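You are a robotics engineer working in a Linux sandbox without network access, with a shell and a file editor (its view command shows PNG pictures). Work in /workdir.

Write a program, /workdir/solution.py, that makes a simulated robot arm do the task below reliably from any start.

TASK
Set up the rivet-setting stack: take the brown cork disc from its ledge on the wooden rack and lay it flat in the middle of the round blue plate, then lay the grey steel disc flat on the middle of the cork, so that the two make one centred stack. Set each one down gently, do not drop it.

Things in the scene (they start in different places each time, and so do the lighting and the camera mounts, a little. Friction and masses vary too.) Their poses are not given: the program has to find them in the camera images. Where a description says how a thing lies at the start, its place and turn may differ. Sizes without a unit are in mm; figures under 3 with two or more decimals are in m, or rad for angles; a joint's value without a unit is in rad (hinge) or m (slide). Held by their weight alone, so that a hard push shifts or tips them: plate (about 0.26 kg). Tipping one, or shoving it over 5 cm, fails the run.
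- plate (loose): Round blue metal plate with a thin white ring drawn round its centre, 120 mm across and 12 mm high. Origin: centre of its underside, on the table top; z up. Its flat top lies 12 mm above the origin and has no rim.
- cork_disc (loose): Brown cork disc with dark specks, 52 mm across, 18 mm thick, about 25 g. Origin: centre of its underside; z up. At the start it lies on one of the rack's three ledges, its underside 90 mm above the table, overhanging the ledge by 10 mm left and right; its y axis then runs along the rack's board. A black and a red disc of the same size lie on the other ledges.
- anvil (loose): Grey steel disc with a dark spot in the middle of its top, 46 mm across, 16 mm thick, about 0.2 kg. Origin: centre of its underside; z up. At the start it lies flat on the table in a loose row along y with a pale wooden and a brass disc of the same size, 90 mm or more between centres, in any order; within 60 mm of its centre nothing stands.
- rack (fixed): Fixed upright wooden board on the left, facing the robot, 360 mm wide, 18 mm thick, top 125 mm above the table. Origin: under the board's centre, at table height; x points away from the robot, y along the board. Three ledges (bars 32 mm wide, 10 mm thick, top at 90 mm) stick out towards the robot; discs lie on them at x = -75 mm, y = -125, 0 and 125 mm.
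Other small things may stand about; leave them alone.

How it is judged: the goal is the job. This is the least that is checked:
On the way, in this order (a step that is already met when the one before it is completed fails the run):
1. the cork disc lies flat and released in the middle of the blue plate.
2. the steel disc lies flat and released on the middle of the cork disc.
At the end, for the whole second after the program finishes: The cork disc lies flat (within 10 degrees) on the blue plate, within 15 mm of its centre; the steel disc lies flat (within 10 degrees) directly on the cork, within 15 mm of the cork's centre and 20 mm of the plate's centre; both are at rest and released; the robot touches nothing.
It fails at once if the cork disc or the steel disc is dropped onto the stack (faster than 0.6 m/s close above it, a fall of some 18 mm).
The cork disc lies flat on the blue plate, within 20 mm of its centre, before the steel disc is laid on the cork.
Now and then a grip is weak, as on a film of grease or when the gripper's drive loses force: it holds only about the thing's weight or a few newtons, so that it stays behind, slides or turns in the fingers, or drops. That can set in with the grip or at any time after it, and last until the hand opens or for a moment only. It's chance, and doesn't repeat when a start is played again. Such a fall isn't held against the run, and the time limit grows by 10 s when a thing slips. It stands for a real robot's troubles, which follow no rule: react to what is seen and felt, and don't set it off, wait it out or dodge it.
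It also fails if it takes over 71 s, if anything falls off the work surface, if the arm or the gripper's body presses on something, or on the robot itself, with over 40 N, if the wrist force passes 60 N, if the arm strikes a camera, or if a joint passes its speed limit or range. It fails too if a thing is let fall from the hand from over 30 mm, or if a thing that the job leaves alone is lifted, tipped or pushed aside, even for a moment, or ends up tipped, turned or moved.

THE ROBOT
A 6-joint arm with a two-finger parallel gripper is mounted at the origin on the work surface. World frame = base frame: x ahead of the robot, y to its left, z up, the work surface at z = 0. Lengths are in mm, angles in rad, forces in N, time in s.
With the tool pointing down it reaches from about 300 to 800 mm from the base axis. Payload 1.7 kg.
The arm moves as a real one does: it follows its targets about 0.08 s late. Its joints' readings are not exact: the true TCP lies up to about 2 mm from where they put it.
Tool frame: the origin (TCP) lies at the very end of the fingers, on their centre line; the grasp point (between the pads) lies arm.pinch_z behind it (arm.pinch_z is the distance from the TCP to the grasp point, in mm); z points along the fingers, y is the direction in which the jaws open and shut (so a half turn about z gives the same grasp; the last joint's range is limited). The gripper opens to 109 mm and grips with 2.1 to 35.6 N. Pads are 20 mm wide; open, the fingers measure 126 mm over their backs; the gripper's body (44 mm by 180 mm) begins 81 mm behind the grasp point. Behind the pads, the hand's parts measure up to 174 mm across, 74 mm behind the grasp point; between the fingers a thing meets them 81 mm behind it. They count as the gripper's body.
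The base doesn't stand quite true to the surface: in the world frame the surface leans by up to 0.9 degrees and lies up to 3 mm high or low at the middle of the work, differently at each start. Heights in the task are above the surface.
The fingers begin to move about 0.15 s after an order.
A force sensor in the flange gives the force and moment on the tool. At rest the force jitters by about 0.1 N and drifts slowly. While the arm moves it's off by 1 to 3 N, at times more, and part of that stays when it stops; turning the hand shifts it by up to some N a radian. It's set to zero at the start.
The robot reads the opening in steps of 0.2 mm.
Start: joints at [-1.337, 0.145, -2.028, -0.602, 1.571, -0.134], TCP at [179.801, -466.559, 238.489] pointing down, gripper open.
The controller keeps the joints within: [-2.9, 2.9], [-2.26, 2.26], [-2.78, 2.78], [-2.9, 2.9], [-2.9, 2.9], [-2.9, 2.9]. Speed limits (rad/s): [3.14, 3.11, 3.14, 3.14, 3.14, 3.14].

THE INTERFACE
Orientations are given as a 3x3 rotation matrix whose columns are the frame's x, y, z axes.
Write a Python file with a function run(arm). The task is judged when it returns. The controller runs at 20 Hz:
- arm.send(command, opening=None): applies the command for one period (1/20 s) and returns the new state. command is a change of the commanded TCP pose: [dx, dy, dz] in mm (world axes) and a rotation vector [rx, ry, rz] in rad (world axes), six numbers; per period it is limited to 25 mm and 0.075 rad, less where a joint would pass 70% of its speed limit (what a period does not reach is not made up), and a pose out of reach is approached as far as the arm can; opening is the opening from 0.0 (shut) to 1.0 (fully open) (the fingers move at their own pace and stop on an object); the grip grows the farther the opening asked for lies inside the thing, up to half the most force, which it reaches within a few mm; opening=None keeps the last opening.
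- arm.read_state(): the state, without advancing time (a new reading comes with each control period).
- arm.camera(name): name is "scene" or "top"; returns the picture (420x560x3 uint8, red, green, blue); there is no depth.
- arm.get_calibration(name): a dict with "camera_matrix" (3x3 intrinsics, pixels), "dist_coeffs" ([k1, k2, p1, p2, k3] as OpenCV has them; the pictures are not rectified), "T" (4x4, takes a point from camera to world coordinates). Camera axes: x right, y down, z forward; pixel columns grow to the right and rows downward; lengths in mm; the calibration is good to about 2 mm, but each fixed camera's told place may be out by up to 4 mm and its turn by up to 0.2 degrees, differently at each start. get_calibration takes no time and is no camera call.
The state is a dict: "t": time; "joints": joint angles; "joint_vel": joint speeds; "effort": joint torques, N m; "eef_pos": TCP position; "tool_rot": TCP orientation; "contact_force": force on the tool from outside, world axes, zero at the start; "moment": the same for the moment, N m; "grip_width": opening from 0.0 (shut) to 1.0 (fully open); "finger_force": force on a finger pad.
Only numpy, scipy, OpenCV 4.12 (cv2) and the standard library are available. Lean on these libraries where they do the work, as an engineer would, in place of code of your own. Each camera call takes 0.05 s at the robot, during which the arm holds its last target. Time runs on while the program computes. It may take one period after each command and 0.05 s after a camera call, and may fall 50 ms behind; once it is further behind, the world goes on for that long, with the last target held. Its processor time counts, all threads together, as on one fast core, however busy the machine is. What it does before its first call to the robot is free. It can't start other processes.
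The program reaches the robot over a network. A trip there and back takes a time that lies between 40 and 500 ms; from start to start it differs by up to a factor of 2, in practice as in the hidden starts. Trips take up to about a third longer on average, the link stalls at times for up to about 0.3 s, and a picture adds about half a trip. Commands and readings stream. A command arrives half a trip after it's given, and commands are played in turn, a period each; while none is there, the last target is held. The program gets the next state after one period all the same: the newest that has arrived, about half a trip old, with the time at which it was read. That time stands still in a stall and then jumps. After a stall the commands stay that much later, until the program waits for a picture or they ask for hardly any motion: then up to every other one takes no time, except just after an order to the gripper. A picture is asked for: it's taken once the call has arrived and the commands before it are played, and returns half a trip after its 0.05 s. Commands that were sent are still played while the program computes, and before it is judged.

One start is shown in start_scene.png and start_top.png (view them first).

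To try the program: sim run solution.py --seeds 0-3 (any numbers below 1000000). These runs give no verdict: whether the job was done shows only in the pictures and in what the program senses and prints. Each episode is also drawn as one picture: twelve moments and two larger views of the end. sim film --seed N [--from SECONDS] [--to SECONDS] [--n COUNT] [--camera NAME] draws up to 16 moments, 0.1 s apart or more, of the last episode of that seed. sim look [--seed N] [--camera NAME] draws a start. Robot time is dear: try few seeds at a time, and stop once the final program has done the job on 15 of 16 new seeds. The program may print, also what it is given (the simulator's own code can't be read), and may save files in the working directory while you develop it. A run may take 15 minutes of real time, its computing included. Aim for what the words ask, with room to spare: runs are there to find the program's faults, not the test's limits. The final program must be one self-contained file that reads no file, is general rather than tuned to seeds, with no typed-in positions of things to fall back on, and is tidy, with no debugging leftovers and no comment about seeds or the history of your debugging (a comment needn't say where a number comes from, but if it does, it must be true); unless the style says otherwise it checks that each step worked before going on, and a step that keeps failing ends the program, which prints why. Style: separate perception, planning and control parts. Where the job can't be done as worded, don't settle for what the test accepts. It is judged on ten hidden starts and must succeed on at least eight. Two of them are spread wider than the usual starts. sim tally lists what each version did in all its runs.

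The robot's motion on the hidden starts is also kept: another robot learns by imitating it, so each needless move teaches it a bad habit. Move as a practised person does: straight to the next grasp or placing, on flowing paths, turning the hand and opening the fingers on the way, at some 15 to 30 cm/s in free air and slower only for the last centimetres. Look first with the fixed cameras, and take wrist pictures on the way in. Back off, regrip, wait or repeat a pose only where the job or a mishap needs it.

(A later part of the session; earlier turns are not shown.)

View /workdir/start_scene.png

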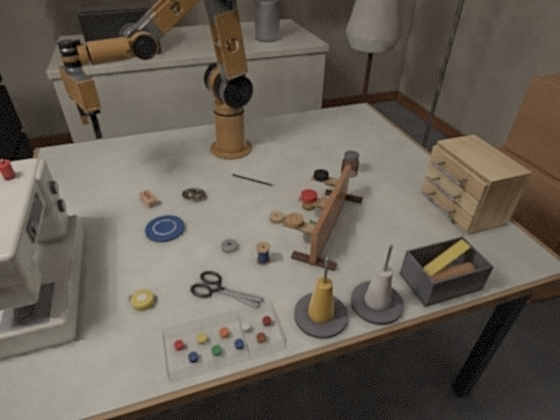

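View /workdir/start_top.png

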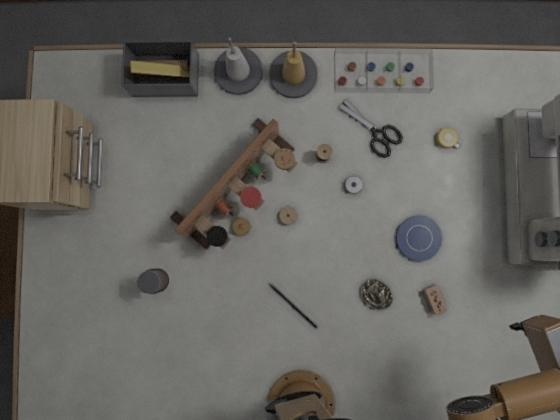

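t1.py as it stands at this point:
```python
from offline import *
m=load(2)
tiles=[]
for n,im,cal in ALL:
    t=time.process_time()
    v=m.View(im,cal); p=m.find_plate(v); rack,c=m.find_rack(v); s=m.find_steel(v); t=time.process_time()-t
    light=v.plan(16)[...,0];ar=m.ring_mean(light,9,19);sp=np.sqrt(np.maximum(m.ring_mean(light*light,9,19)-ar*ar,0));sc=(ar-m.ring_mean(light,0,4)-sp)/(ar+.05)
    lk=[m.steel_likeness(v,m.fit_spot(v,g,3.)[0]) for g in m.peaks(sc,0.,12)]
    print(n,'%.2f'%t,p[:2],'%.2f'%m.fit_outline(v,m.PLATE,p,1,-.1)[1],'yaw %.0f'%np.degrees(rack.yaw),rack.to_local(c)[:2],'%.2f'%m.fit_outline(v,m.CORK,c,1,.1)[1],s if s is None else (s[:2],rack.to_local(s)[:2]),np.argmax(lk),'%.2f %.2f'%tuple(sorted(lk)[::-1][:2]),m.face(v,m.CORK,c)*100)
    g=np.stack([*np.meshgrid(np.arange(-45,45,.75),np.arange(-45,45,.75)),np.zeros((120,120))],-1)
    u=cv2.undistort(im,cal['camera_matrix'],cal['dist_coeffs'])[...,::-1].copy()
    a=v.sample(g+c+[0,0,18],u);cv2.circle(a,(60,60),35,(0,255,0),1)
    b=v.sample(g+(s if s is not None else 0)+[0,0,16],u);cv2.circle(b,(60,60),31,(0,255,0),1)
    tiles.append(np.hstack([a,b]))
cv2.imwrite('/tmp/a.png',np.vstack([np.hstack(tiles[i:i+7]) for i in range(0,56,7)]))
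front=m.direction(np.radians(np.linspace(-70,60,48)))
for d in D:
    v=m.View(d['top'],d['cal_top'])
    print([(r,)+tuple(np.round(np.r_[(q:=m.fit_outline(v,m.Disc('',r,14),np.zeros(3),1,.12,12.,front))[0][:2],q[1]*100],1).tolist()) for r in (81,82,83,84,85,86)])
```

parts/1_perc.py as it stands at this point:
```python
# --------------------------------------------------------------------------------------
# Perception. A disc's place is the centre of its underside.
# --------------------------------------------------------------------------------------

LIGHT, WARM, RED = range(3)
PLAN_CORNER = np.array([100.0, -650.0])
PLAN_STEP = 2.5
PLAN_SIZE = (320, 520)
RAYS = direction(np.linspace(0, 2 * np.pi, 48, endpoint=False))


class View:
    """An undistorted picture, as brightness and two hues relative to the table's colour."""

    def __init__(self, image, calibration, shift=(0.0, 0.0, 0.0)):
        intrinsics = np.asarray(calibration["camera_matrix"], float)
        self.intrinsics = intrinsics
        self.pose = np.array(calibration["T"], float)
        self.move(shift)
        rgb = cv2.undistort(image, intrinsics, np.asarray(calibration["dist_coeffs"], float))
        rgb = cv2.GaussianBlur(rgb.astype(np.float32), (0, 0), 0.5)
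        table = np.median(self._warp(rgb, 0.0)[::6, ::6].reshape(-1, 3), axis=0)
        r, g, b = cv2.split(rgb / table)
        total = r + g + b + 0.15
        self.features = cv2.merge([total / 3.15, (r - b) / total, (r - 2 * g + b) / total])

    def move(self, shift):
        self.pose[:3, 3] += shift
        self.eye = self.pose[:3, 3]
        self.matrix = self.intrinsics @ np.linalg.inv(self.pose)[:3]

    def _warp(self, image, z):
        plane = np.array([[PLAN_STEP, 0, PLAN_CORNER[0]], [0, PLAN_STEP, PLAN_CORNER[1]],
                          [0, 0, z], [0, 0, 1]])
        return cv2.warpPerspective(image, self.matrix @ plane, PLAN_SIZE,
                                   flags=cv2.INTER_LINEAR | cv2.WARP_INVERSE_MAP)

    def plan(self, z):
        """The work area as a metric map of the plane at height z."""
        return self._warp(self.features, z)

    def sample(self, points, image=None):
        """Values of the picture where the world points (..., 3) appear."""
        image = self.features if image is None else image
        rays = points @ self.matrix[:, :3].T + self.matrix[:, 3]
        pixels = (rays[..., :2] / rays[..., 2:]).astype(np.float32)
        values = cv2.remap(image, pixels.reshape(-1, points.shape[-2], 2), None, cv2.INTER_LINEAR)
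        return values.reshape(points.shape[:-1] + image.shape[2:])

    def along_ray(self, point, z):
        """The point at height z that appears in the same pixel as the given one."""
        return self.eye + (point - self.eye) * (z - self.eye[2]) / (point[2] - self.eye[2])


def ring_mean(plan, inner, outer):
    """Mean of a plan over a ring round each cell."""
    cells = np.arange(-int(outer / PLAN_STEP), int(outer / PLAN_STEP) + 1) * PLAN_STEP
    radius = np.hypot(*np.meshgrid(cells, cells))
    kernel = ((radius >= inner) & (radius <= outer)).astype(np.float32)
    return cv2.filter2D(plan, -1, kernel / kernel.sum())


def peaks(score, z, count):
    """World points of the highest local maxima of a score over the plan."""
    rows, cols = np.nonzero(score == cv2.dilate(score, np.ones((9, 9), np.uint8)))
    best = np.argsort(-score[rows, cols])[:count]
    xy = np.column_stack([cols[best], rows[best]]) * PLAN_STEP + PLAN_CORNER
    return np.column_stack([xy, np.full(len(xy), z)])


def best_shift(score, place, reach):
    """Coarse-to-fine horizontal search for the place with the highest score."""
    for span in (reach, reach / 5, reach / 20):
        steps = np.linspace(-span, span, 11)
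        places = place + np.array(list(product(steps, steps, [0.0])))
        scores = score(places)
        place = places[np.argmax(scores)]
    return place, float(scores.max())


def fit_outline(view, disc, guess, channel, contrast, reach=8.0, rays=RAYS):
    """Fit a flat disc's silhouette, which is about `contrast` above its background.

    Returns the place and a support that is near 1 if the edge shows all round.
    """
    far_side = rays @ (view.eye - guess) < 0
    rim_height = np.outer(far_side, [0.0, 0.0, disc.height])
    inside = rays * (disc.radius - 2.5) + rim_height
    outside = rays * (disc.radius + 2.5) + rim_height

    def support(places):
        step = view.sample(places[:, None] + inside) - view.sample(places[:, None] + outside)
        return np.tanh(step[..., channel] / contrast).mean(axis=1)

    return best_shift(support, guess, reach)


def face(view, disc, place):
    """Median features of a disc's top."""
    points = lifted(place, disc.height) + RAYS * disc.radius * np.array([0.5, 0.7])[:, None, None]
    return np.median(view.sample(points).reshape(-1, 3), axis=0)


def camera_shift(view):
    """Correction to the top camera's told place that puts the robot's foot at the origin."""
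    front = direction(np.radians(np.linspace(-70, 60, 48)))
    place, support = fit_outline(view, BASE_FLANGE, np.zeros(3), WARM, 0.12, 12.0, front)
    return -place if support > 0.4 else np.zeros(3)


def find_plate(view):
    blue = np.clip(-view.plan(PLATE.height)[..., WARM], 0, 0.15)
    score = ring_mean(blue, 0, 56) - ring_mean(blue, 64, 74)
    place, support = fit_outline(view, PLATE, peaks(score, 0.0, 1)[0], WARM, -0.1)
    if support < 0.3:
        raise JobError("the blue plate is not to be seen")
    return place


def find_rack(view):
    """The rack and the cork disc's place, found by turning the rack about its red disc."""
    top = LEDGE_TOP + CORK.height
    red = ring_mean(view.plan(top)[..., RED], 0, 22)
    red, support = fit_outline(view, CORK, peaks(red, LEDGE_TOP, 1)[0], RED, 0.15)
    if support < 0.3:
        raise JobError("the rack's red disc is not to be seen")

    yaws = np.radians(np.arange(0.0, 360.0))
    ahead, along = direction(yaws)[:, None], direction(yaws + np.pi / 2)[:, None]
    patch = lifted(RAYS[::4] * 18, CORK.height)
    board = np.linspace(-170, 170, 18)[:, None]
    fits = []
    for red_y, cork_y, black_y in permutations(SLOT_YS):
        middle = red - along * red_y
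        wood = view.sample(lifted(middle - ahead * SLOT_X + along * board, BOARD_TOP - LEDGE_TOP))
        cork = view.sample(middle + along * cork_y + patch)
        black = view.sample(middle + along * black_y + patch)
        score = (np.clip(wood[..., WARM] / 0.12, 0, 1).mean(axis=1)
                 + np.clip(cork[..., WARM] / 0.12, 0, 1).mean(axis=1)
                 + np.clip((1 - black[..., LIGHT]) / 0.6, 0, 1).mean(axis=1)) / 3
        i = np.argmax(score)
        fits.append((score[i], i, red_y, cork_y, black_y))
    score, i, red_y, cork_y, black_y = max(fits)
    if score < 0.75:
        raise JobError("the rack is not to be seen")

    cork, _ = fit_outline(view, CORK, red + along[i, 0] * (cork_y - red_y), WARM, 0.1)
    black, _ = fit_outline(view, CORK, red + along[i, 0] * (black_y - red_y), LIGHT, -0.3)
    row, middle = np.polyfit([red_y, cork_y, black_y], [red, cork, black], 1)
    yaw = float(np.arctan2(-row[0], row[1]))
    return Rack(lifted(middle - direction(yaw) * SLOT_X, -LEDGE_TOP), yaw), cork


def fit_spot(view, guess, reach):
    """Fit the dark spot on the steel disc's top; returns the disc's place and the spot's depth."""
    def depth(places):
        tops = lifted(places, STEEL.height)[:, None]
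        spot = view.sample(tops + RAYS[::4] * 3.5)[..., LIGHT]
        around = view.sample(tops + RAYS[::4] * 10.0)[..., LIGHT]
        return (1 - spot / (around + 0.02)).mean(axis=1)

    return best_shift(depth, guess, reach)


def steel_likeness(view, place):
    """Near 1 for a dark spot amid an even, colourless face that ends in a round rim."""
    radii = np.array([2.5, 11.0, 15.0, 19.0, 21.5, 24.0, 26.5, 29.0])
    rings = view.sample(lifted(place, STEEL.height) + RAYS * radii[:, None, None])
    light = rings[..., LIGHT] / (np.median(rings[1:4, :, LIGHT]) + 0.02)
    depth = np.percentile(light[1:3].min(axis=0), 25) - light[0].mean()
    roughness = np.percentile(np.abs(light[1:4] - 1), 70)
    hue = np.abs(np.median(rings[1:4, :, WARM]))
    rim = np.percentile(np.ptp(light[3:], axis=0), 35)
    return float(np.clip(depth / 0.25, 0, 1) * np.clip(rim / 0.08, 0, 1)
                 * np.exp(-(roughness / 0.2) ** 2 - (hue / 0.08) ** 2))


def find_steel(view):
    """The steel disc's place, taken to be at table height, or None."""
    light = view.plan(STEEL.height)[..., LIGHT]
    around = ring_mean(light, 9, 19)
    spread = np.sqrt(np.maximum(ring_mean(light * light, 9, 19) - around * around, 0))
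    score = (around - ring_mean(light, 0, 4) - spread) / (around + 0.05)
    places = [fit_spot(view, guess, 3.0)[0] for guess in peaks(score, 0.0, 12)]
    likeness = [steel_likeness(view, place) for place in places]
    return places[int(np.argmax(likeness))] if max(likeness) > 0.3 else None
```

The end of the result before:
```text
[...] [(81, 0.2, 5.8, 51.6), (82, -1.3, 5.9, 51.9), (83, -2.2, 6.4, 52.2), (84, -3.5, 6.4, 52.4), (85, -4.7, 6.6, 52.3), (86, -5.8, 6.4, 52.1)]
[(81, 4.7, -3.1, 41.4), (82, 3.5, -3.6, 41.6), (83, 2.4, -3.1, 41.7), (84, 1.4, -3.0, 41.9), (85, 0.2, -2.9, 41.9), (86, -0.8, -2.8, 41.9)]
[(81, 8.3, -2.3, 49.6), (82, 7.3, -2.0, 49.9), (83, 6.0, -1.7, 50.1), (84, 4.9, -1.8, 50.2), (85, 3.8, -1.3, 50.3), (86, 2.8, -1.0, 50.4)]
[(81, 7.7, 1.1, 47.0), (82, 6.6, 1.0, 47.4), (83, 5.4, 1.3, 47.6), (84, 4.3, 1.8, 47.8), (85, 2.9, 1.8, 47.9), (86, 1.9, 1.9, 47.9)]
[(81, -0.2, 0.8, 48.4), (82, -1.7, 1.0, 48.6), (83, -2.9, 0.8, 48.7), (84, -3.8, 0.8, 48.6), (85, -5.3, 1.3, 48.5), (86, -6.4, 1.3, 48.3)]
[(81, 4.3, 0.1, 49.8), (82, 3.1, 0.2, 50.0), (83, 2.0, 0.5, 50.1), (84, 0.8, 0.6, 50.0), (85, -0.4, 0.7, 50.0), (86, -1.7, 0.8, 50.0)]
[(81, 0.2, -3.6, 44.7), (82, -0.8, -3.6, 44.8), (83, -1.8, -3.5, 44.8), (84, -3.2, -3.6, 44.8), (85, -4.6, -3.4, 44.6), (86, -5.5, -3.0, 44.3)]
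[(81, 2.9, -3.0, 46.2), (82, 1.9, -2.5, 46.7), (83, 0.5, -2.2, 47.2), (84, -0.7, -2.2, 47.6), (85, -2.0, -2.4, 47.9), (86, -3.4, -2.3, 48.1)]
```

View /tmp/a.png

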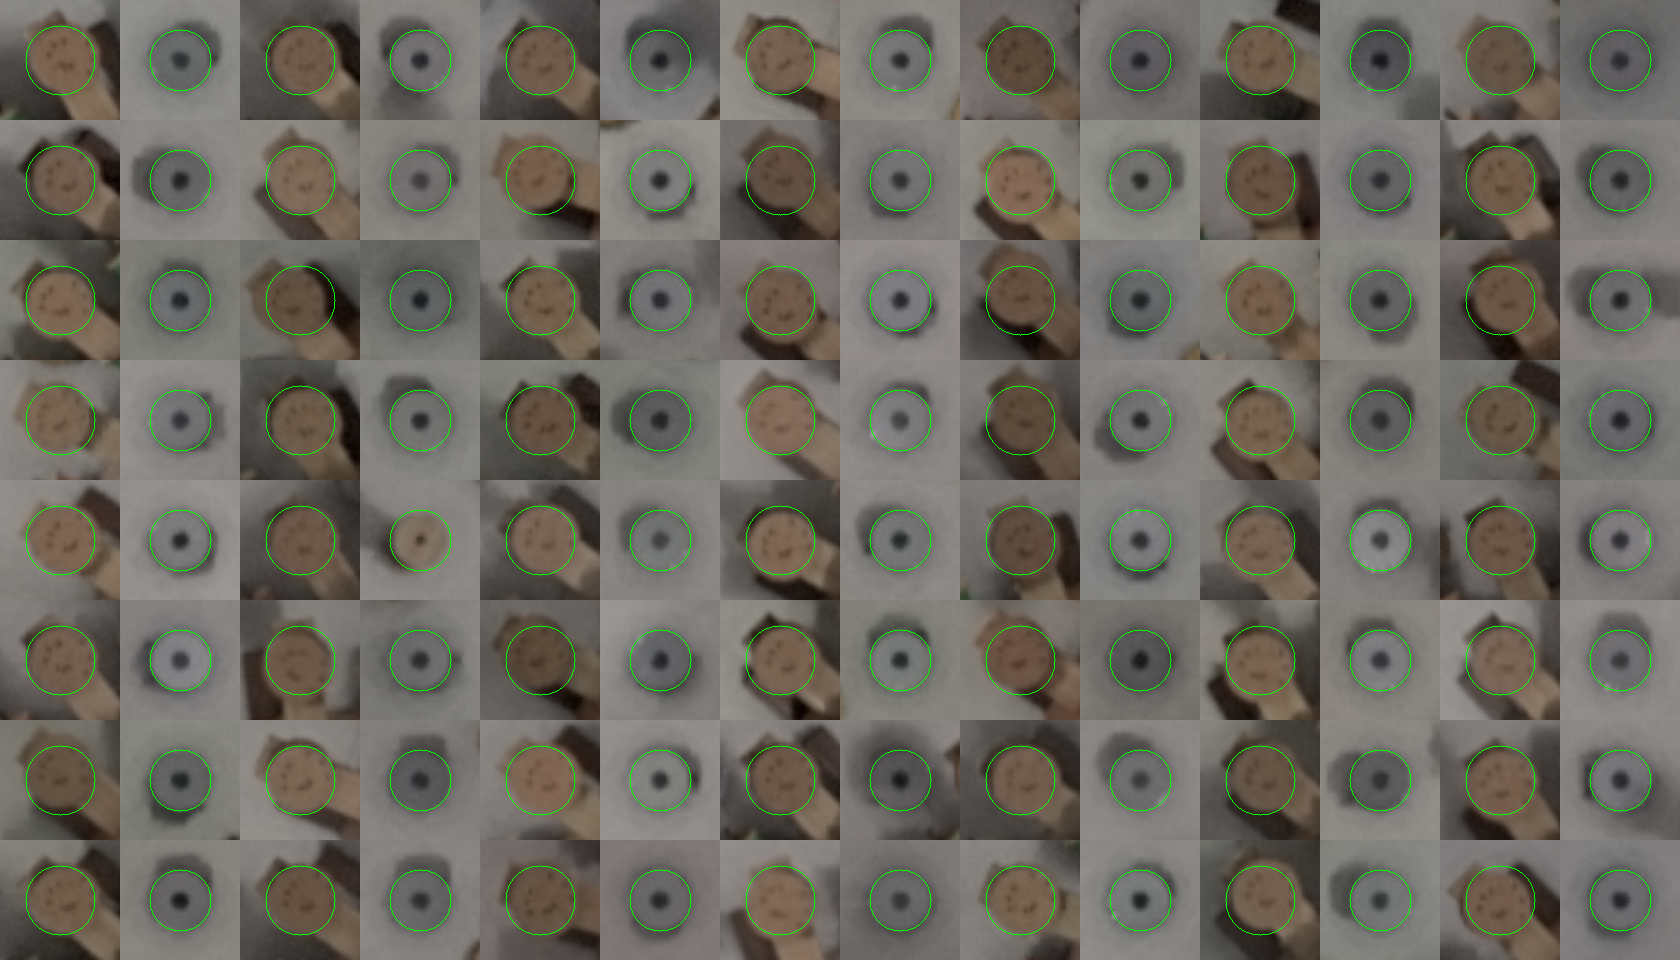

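```bash
cd /workdir; python3 - <<'E'
s=open('parts/1_perc.py').read()
a=s.index('def fit_outline'); b=s.index('def face(')
s=s[:a]+'''def fit_outline(view, disc, guess, channel, contrast, reach=8.0, rays=RAYS):
    """Fit the silhouette of a flat disc that stands out by `contrast` in the given channel.

    Hue is blurred in the pictures, so it finds the disc and brightness sharpens the edge.
    Returns the place and a support between 0 (no edge) and 1 (a clear edge all round).
    """
    far_side = rays @ (view.eye - guess) < 0
    rim = rays * disc.radius + np.outer(far_side, [0.0, 0.0, disc.height])

    def step(places, width):
        edge = places[:, None] + rim
        return view.sample(edge - rays * width) - view.sample(edge + rays * width)

    def support(places):
        contrasted = np.tanh(step(places, 4.0)[..., channel] / contrast)
        sharp = np.tanh(np.abs(step(places, 1.5)[..., LIGHT]) / 0.15)
        return (contrasted * (1 + 2 * sharp)).mean(axis=1) / 3

    return best_shift(support, guess, reach)


'''+s[b:]
s=s.replace('''        total = r + g + b + 0.15
        self.features = cv2.merge([total / 3.15, (r - b) / total, (r - 2 * g + b) / total])''','''        light = (r + 2 * g + b) / 4
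        total = 3 * np.maximum(light, 0.5)
        self.features = cv2.merge([light, (r - b) / total, (r - 2 * g + b) / total])''')
s=s.replace("radii = np.array([2.5, 11.0","radii = np.array([4.5, 11.0")
s=s.replace("hue = np.abs(np.median(rings[1:4, :, WARM]))","warmth = max(np.median(rings[1:4, :, WARM]), 0.0)")
s=s.replace("(hue / 0.08)","(warmth / 0.05)").replace("depth / 0.25","depth / 0.2").replace("light[1:3].min(axis=0), 25)","light[1:3].min(axis=0), 35)")
s=s.replace("0.12, 12.0, front","0.08, 12.0, front").replace("(cork_y - red_y), WARM, 0.1)","(cork_y - red_y), WARM, 0.06)").replace("WARM, -0.1)","WARM, -0.06)").replace("RED, 0.15)","RED, 0.1)")
s=s.replace("support < 0.3","support < 0.2")
open('parts/1_perc.py','w').write(s)
E
sed -i 's/p,1,-.1)/p,1,-.06)/; s/c,1,.1)/c,1,.06)/; s/1,.12,12./1,.08,12./' t1.py; python3 t1.py | sed 's/array//g'
```

View /tmp/a.png

```text
p0 0.09 [ 522.7 -146.3] 0.76 yaw 59 [ -75.2 -124.9] 0.45 (([523.5,  86.7]), ([-201.7, -129.5])) 0 0.96 0.30 [77.8 14.1  1.3]
p1 0.08 [ 457.3 -248.5] 0.77 yaw 46 [ -75.6 -125.2] 0.41 (([450.5,  45. ]), ([-184.3,  -39.9])) 0 0.97 0.31 [72.6 12.6  2.4]
p2 0.08 [ 378.5 -418.6] 0.78 yaw 39 [-76.2   0.2] 0.48 (([467.6, 135.2]), ([-144.2,   -7.8])) 0 0.73 0.39 [74.4 13.8  1.4]
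p3 0.08 [ 526.3 -356. ] 0.75 yaw 23 [-74.9 126.9] 0.57 (([426.,  34.]), ([-285.6, -114.6])) 0 0.96 0.24 [75.6 11.6  1.8]
p4 0.08 [ 560.4 -342.9] 0.72 yaw 44 [-76.4  -0.1] 0.61 (([502. , -60.5]), ([-227.9, -112. ])) 0 0.96 0.53 [59.4 13.2  0.2]
p5 0.07 [ 589.9 -315.2] 0.83 yaw 23 [ -75.1 -124.9] 0.50 (([519.2,  57. ]), ([-134.9, -219. ])) 0 0.92 0.28 [77.3 13.3  1.2]
p6 0.08 [ 482.6 -321.8] 0.65 yaw 41 [-75.6   0.3] 0.50 (([538.6, -78.1]), ([-346.5, -198.7])) 0 0.96 0.38 [70.8 11.8  0. ]
p7 0.07 [ 402.7 -122.1] 0.78 yaw 39 [ -75.2 -126.1] 0.39 (([495.6, -20.9]), ([-266.9, -137.5])) 0 0.96 0.41 [74.1 11.1  1.6]
100 0.07 [ 580.8 -354.9] 0.63 yaw 50 [-75.5 125.4] 0.37 (([ 476.3, -166.8]), ([-496.4, -162.9])) 0 0.97 0.34 [83.6 10.5  1.3]
101 0.07 [ 652.4 -253.4] 0.75 yaw 18 [-74.3 127.1] 0.45 (([523.2, -35.1]), ([-100. , -221.7])) 0 0.98 0.39 [76.5 12.6  1.5]
102 0.07 [ 417.2 -175.6] 0.66 yaw 45 [-75.5 124.5] 0.46 (([511.9,  58.2]), ([-272.7,  -76.5])) 0 0.98 0.67 [67.2 12.4  1.2]
103 0.07 [ 415.9 -185.5] 0.74 yaw 47 [-75.6 127.8] 0.36 (([574.2,  45.6]), ([-245.1,  -72.3])) 0 0.97 0.41 [82. 13.  3.]
104 0.07 [ 473.6 -268.3] 0.77 yaw 70 [ -75.9 -127.7] 0.42 (([522. , 136.6]), ([-233.9,  -51.8])) 0 0.97 0.39 [67.8 13.7  1.6]
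105 0.07 [ 578.9 -338.7] 0.84 yaw 56 [ -74.4 -127.9] 0.52 (([ 558.9, -185.9]), ([-477.2, -270. ])) 0 0.97 0.30 [74.4 13.9  1. ]
106 0.07 [ 515.8 -323.7] 0.83 yaw 40 [-76.1  -0.3] 0.48 (([ 490.6, -153.3]), ([-400.1, -202.8])) 0 0.97 0.38 [85.7 12.   1.6]
107 0.07 [ 608.6 -232. ] 0.75 yaw 49 [ -75.5 -125.2] 0.45 (([489.8,  68. ]), ([-268.1,    3.3])) 0 0.96 0.35 [67.2 12.6  1.5]
108 0.08 [ 603.1 -245.9] 0.81 yaw 48 [-75.8   0. ] 0.46 (([420.5, 116.9]), ([-143.2,  103.4])) 0 0.98 0.48 [77.4 12.2  0.3]
109 0.07 [ 563.  -307.1] 0.87 yaw 42 [-75.6 127.7] 0.39 (([588.6,  35.9]), ([-224.6, -123.2])) 0 0.98 0.62 [71.6 12.9  0.8]
110 0.07 [ 425.6 -351. ] 0.47 yaw 44 [-75.8 126. ] 0.49 (([453.7,  20. ]), ([-335.5, -132.3])) 0 0.94 0.34 [68.4 14.4  2. ]
111 0.07 [ 498.6 -238.9] 0.81 yaw 49 [-77.4  -0.3] 0.49 (([493.7, 198.8]), ([-157.6,   78.3])) 0 0.96 0.34 [77.6 12.5  1.8]
112 0.07 [ 526.4 -234.2] 0.76 yaw 56 [-74.9 127.5] 0.40 (([532.5, -55. ]), ([-364.9, -191.7])) 0 0.97 0.40 [70.5 13.2  0.2]
113 0.07 [ 433.2 -352.8] 0.75 yaw 22 [-78.4  -0.8] 0.46 (([ 410.3, -104.7]), ([-247.2, -249.5])) 0 0.96 0.67 [80.7 11.7  0.5]
114 0.07 [ 470.5 -423. ] 0.79 yaw 58 [ -74.9 -129.4] 0.42 (([486.6,  26.3]), ([-286.9,  -49.8])) 0 0.97 0.52 [73.2 12.4  0.5]
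115 0.07 [ 483.5 -182.8] 0.81 yaw 35 [ -76.1 -127.5] 0.44 (([453.4, -70. ]), ([-212.1, -171.9])) 0 0.96 0.45 [68.  13.1  2.9]
116 0.07 [ 540.2 -274. ] 0.53 yaw 37 [-75.3 128. ] 0.53 (([480.5, 127. ]), ([-177.8, -124.5])) 0 0.95 0.43 [85.9 11.8  2. ]
117 0.07 [ 434.9 -380.3] 0.79 yaw 55 [-75.3 126.9] 0.40 (([411.7, -18.1]), ([-364.4,  -77.2])) 0 0.97 0.70 [59.9 13.8  0.5]
118 0.07 [ 520.2 -240.7] 0.80 yaw 51 [-76.1 125.5] 0.38 (([538.1,  40. ]), ([-232.9,  -25. ])) 0 0.97 0.29 [80.2 11.6  0.1]
119 0.07 [ 534.  -367.3] 0.74 yaw 27 [ -75.3 -127.5] 0.40 (([493. ,   6.7]), ([-260.7, -149.6])) 0 0.97 0.45 [69.9 12.5  0.3]
120 0.08 [ 552.3 -243.3] 0.81 yaw 34 [ -74.2 -126.2] 0.35 (([484.5, -21.1]), ([-276.6, -160.2])) 0 0.98 0.39 [77.8 12.5  1.7]
121 0.08 [ 523.4 -339.5] 0.72 yaw 54 [-76.3  -0.9] 0.43 (([ 391.1, -628.6]), ([-821.1, -420.5])) 6 0.41 0.29 [71.6 12.9  2.5]
122 0.08 [ 535.3 -344.3] 0.69 yaw 37 [ -75.  -124.9] 0.38 (([520.3,  32.3]), ([-276. , -106.4])) 1 0.96 0.61 [84.5 10.8  1.8]
123 0.08 [ 540.2 -216.2] 0.80 yaw 30 [-75.7 126.1] 0.39 (([459.3,  49.9]), ([-210.2,  -59.6])) 0 0.97 0.48 [80.9 11.7  1.2]
124 0.08 [ 620.8 -321.1] 0.74 yaw 69 [ -74.9 -126.4] 0.43 (([ 508.6, -105.8]), ([-407.9, -108. ])) 0 0.96 0.26 [64.4 13.4  2.2]
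125 0.08 [ 613.  -320.8] 0.71 yaw 50 [ -76.1 -127.4] 0.41 (([446.7, 107.4]), ([-157.4,  -17.1])) 0 0.96 0.45 [82.9 11.2  1.4]
126 0.08 [ 385.1 -254.9] 0.79 yaw 62 [-76.8  -0. ] 0.54 (([520.6,  35.7]), ([-175.6,  -32. ])) 0 0.95 0.67 [71.7 13.4  1.8]
127 0.08 [ 506.7 -420.2] 0.74 yaw 53 [-76.    0.2] 0.48 (([ 559.6, -102.5]), ([-295.9, -171.4])) 0 0.98 0.50 [77.1 12.5  1.6]
128 0.08 [ 583.2 -376.2] 0.79 yaw 83 [-75.3 126.4] 0.41 (([500.6,  -0.6]), ([-425.1,   -7.7])) 0 0.97 0.48 [70.8 13.2  1.8]
129 0.08 [ 391.1 -441.8] 0.82 yaw 27 [-75.4 124.5] 0.50 (([ 397. , -166.6]), ([-345. , -300.8])) 0 0.93 0.32 [59.1 13.5  0.3]
130 0.08 [ 521.1 -225.2] 0.79 yaw 42 [-74.9 124.6] 0.46 (([472.7, -22.2]), ([-347.4, -113.2])) 0 0.98 0.34 [82.6 11.5  2.8]
131 0.08 [ 584.5 -172.5] 0.74 yaw 35 [-75.  124.1] 0.48 (([534.8,  56.7]), ([-190.3, -201.9])) 0 0.95 0.48 [68.9 13.5  2.9]
132 0.07 [ 458.2 -283.9] 0.79 yaw 62 [-75.9 125. ] 0.35 (([447.3,  75.3]), ([-217.2,   16.3])) 0 0.97 0.51 [78.9 10.9  1. ]
133 0.07 [ 553.9 -383. ] 0.83 yaw 49 [-75.2 123.8] 0.43 (([515. ,  14.5]), ([-256.3,  -65.9])) 0 0.97 0.42 [78.  10.9  2.1]
134 0.08 [ 539.4 -297.3] 0.60 yaw 39 [-75.5 126. ] 0.40 (([545.2,  59.3]), ([-120.4, -184.7])) 0 0.97 0.49 [66.2 11.8  1.9]
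135 0.08 [ 368.4 -197.9] 0.78 yaw 22 [-75.1 126.5] 0.51 (([543.1, -37. ]), ([-202.1, -250.5])) 0 0.95 0.32 [85.9 11.   0.8]
136 0.08 [ 462.6 -230.8] 0.72 yaw 38 [ -76.3 -129.1] 0.35 (([493.2, 151.2]), ([-247.4,    7.7])) 0 0.98 0.44 [80.9 13.3  1.4]
137 0.07 [ 578.5 -237.2] 0.81 yaw 46 [ -75.2 -124.7] 0.48 (([532.4, 229.8]), ([-98., -72.])) 0 0.91 0.45 [70.4 12.3  1.4]
138 0.08 [ 543.8 -317.6] 0.64 yaw 37 [ -74.8 -125.6] 0.41 (([444.5, 219.5]), ([-236.8,   64.4])) 0 0.98 0.28 [75.8 12.2  2.4]
139 0.08 [ 541.  -289.1] 0.79 yaw 37 [-75.7 125.6] 0.39 (([551.4, -80.1]), ([-302.4, -188.1])) 0 0.97 0.32 [68.2 11.4  1.2]
140 0.08 [ 413.2 -316. ] 0.78 yaw 56 [-75.9 128.1] 0.42 (([511.7,  46.4]), ([-155.9,  -76.8])) 0 0.95 0.40 [74.5 12.8  1.1]
141 0.07 [ 439.1 -218.5] 0.80 yaw 40 [ -74.8 -126.5] 0.42 (([528.2,  -0.8]), ([-231.8, -140. ])) 0 0.96 0.28 [75.8 12.4  1.6]
142 0.08 [ 460.6 -225.5] 0.70 yaw 34 [ -75.8 -128.1] 0.41 (([592.4, -39.1]), ([-206.9, -217.3])) 0 0.94 0.28 [67.  13.2  1.1]
143 0.08 [ 386.1 -262.3] 0.50 yaw 17 [-75.9 127.9] 0.38 (([426.7, 237.8]), ([-230. ,   18.9])) 0 0.97 0.53 [69.3 11.8 -0.3]
144 0.08 [ 577.3 -260.6] 0.68 yaw 71 [-75.5 127.2] 0.33 (([418.5, -68.4]), ([-385.6,  -29.3])) 0 0.96 0.45 [81.6 12.2  0.8]
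145 0.07 [ 377.9 -287.7] 0.70 yaw 21 [-79.4   0.3] 0.45 (([495.3,   5.2]), ([-159.1, -141.2])) 0 0.94 0.42 [79.7 12.7  0.4]
146 0.08 [ 453.5 -236.4] 0.76 yaw 45 [-76.4 129.6] 0.35 (([479.5, 118. ]), ([-246.7,   20.6])) 0 0.97 0.39 [79.3 11.7  1.9]
147 0.07 [ 578.4 -205.5] 0.70 yaw 46 [ -75.3 -125.2] 0.44 (([499.3, 207.5]), ([-147.7,   71.2])) 0 0.97 0.49 [74.8 13.7  1.5]
[(81, 1.8, 5.8, 65.4), (82, 0.6, 5.9, 66.1), (83, -0.6, 6.1, 66.7), (84, -1.8, 5.9, 67.0), (85, -3.0, 6.4, 67.1), (86, -4.2, 6.4, 67.1)]
[(81, 7.8, -2.2, 42.4), (82, 6.0, -2.5, 43.0), (83, 4.7, -2.0, 43.6), (84, 3.6, -2.3, 43.7), (85, 2.5, -2.0, 43.8), (86, 1.4, -2.9, 44.2)]
[(81, 9.8, -3.6, 58.9), (82, 8.6, -3.8, 59.4), (83, 7.6, -3.0, 59.9), (84, 6.6, -2.6, 60.2), (85, 5.8, -2.2, 60.5), (86, 4.9, -1.6, 60.7)]
[(81, 9.5, 1.1, 57.7), (82, 8.3, 1.3, 58.6), (83, 7.2, 1.3, 59.1), (84, 6.0, 1.4, 59.7), (85, 4.9, 1.7, 60.1), (86, 3.7, 1.8, 60.5)]
[(81, 1.4, 1.0, 63.4), (82, 0.2, 1.0, 64.2), (83, -1.1, 1.0, 64.7), (84, -2.3, 1.2, 64.9), (85, -3.7, 1.4, 65.1), (86, -4.8, 1.3, 65.2)]
[(81, 6.2, 0.0, 60.2), (82, 5.2, -0.2, 60.6), (83, 4.1, 0.2, 60.9), (84, 2.8, 0.1, 61.3), (85, 1.7, 0.0, 61.7), (86, 0.2, 0.0, 61.9)]
[(81, 1.7, -3.8, 62.6), (82, 0.7, -3.7, 63.3), (83, -0.6, -3.6, 63.7), (84, -1.8, -3.4, 63.9), (85, -3.0, -3.5, 63.9), (86, -4.2, -3.1, 63.5)]
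[(81, 5.5, -2.6, 53.6), (82, 4.1, -2.5, 54.3), (83, 3.0, -2.3, 55.3), (84, 1.7, -2.3, 55.9), (85, 0.4, -2.3, 56.3), (86, -0.8, -2.2, 56.5)]
```

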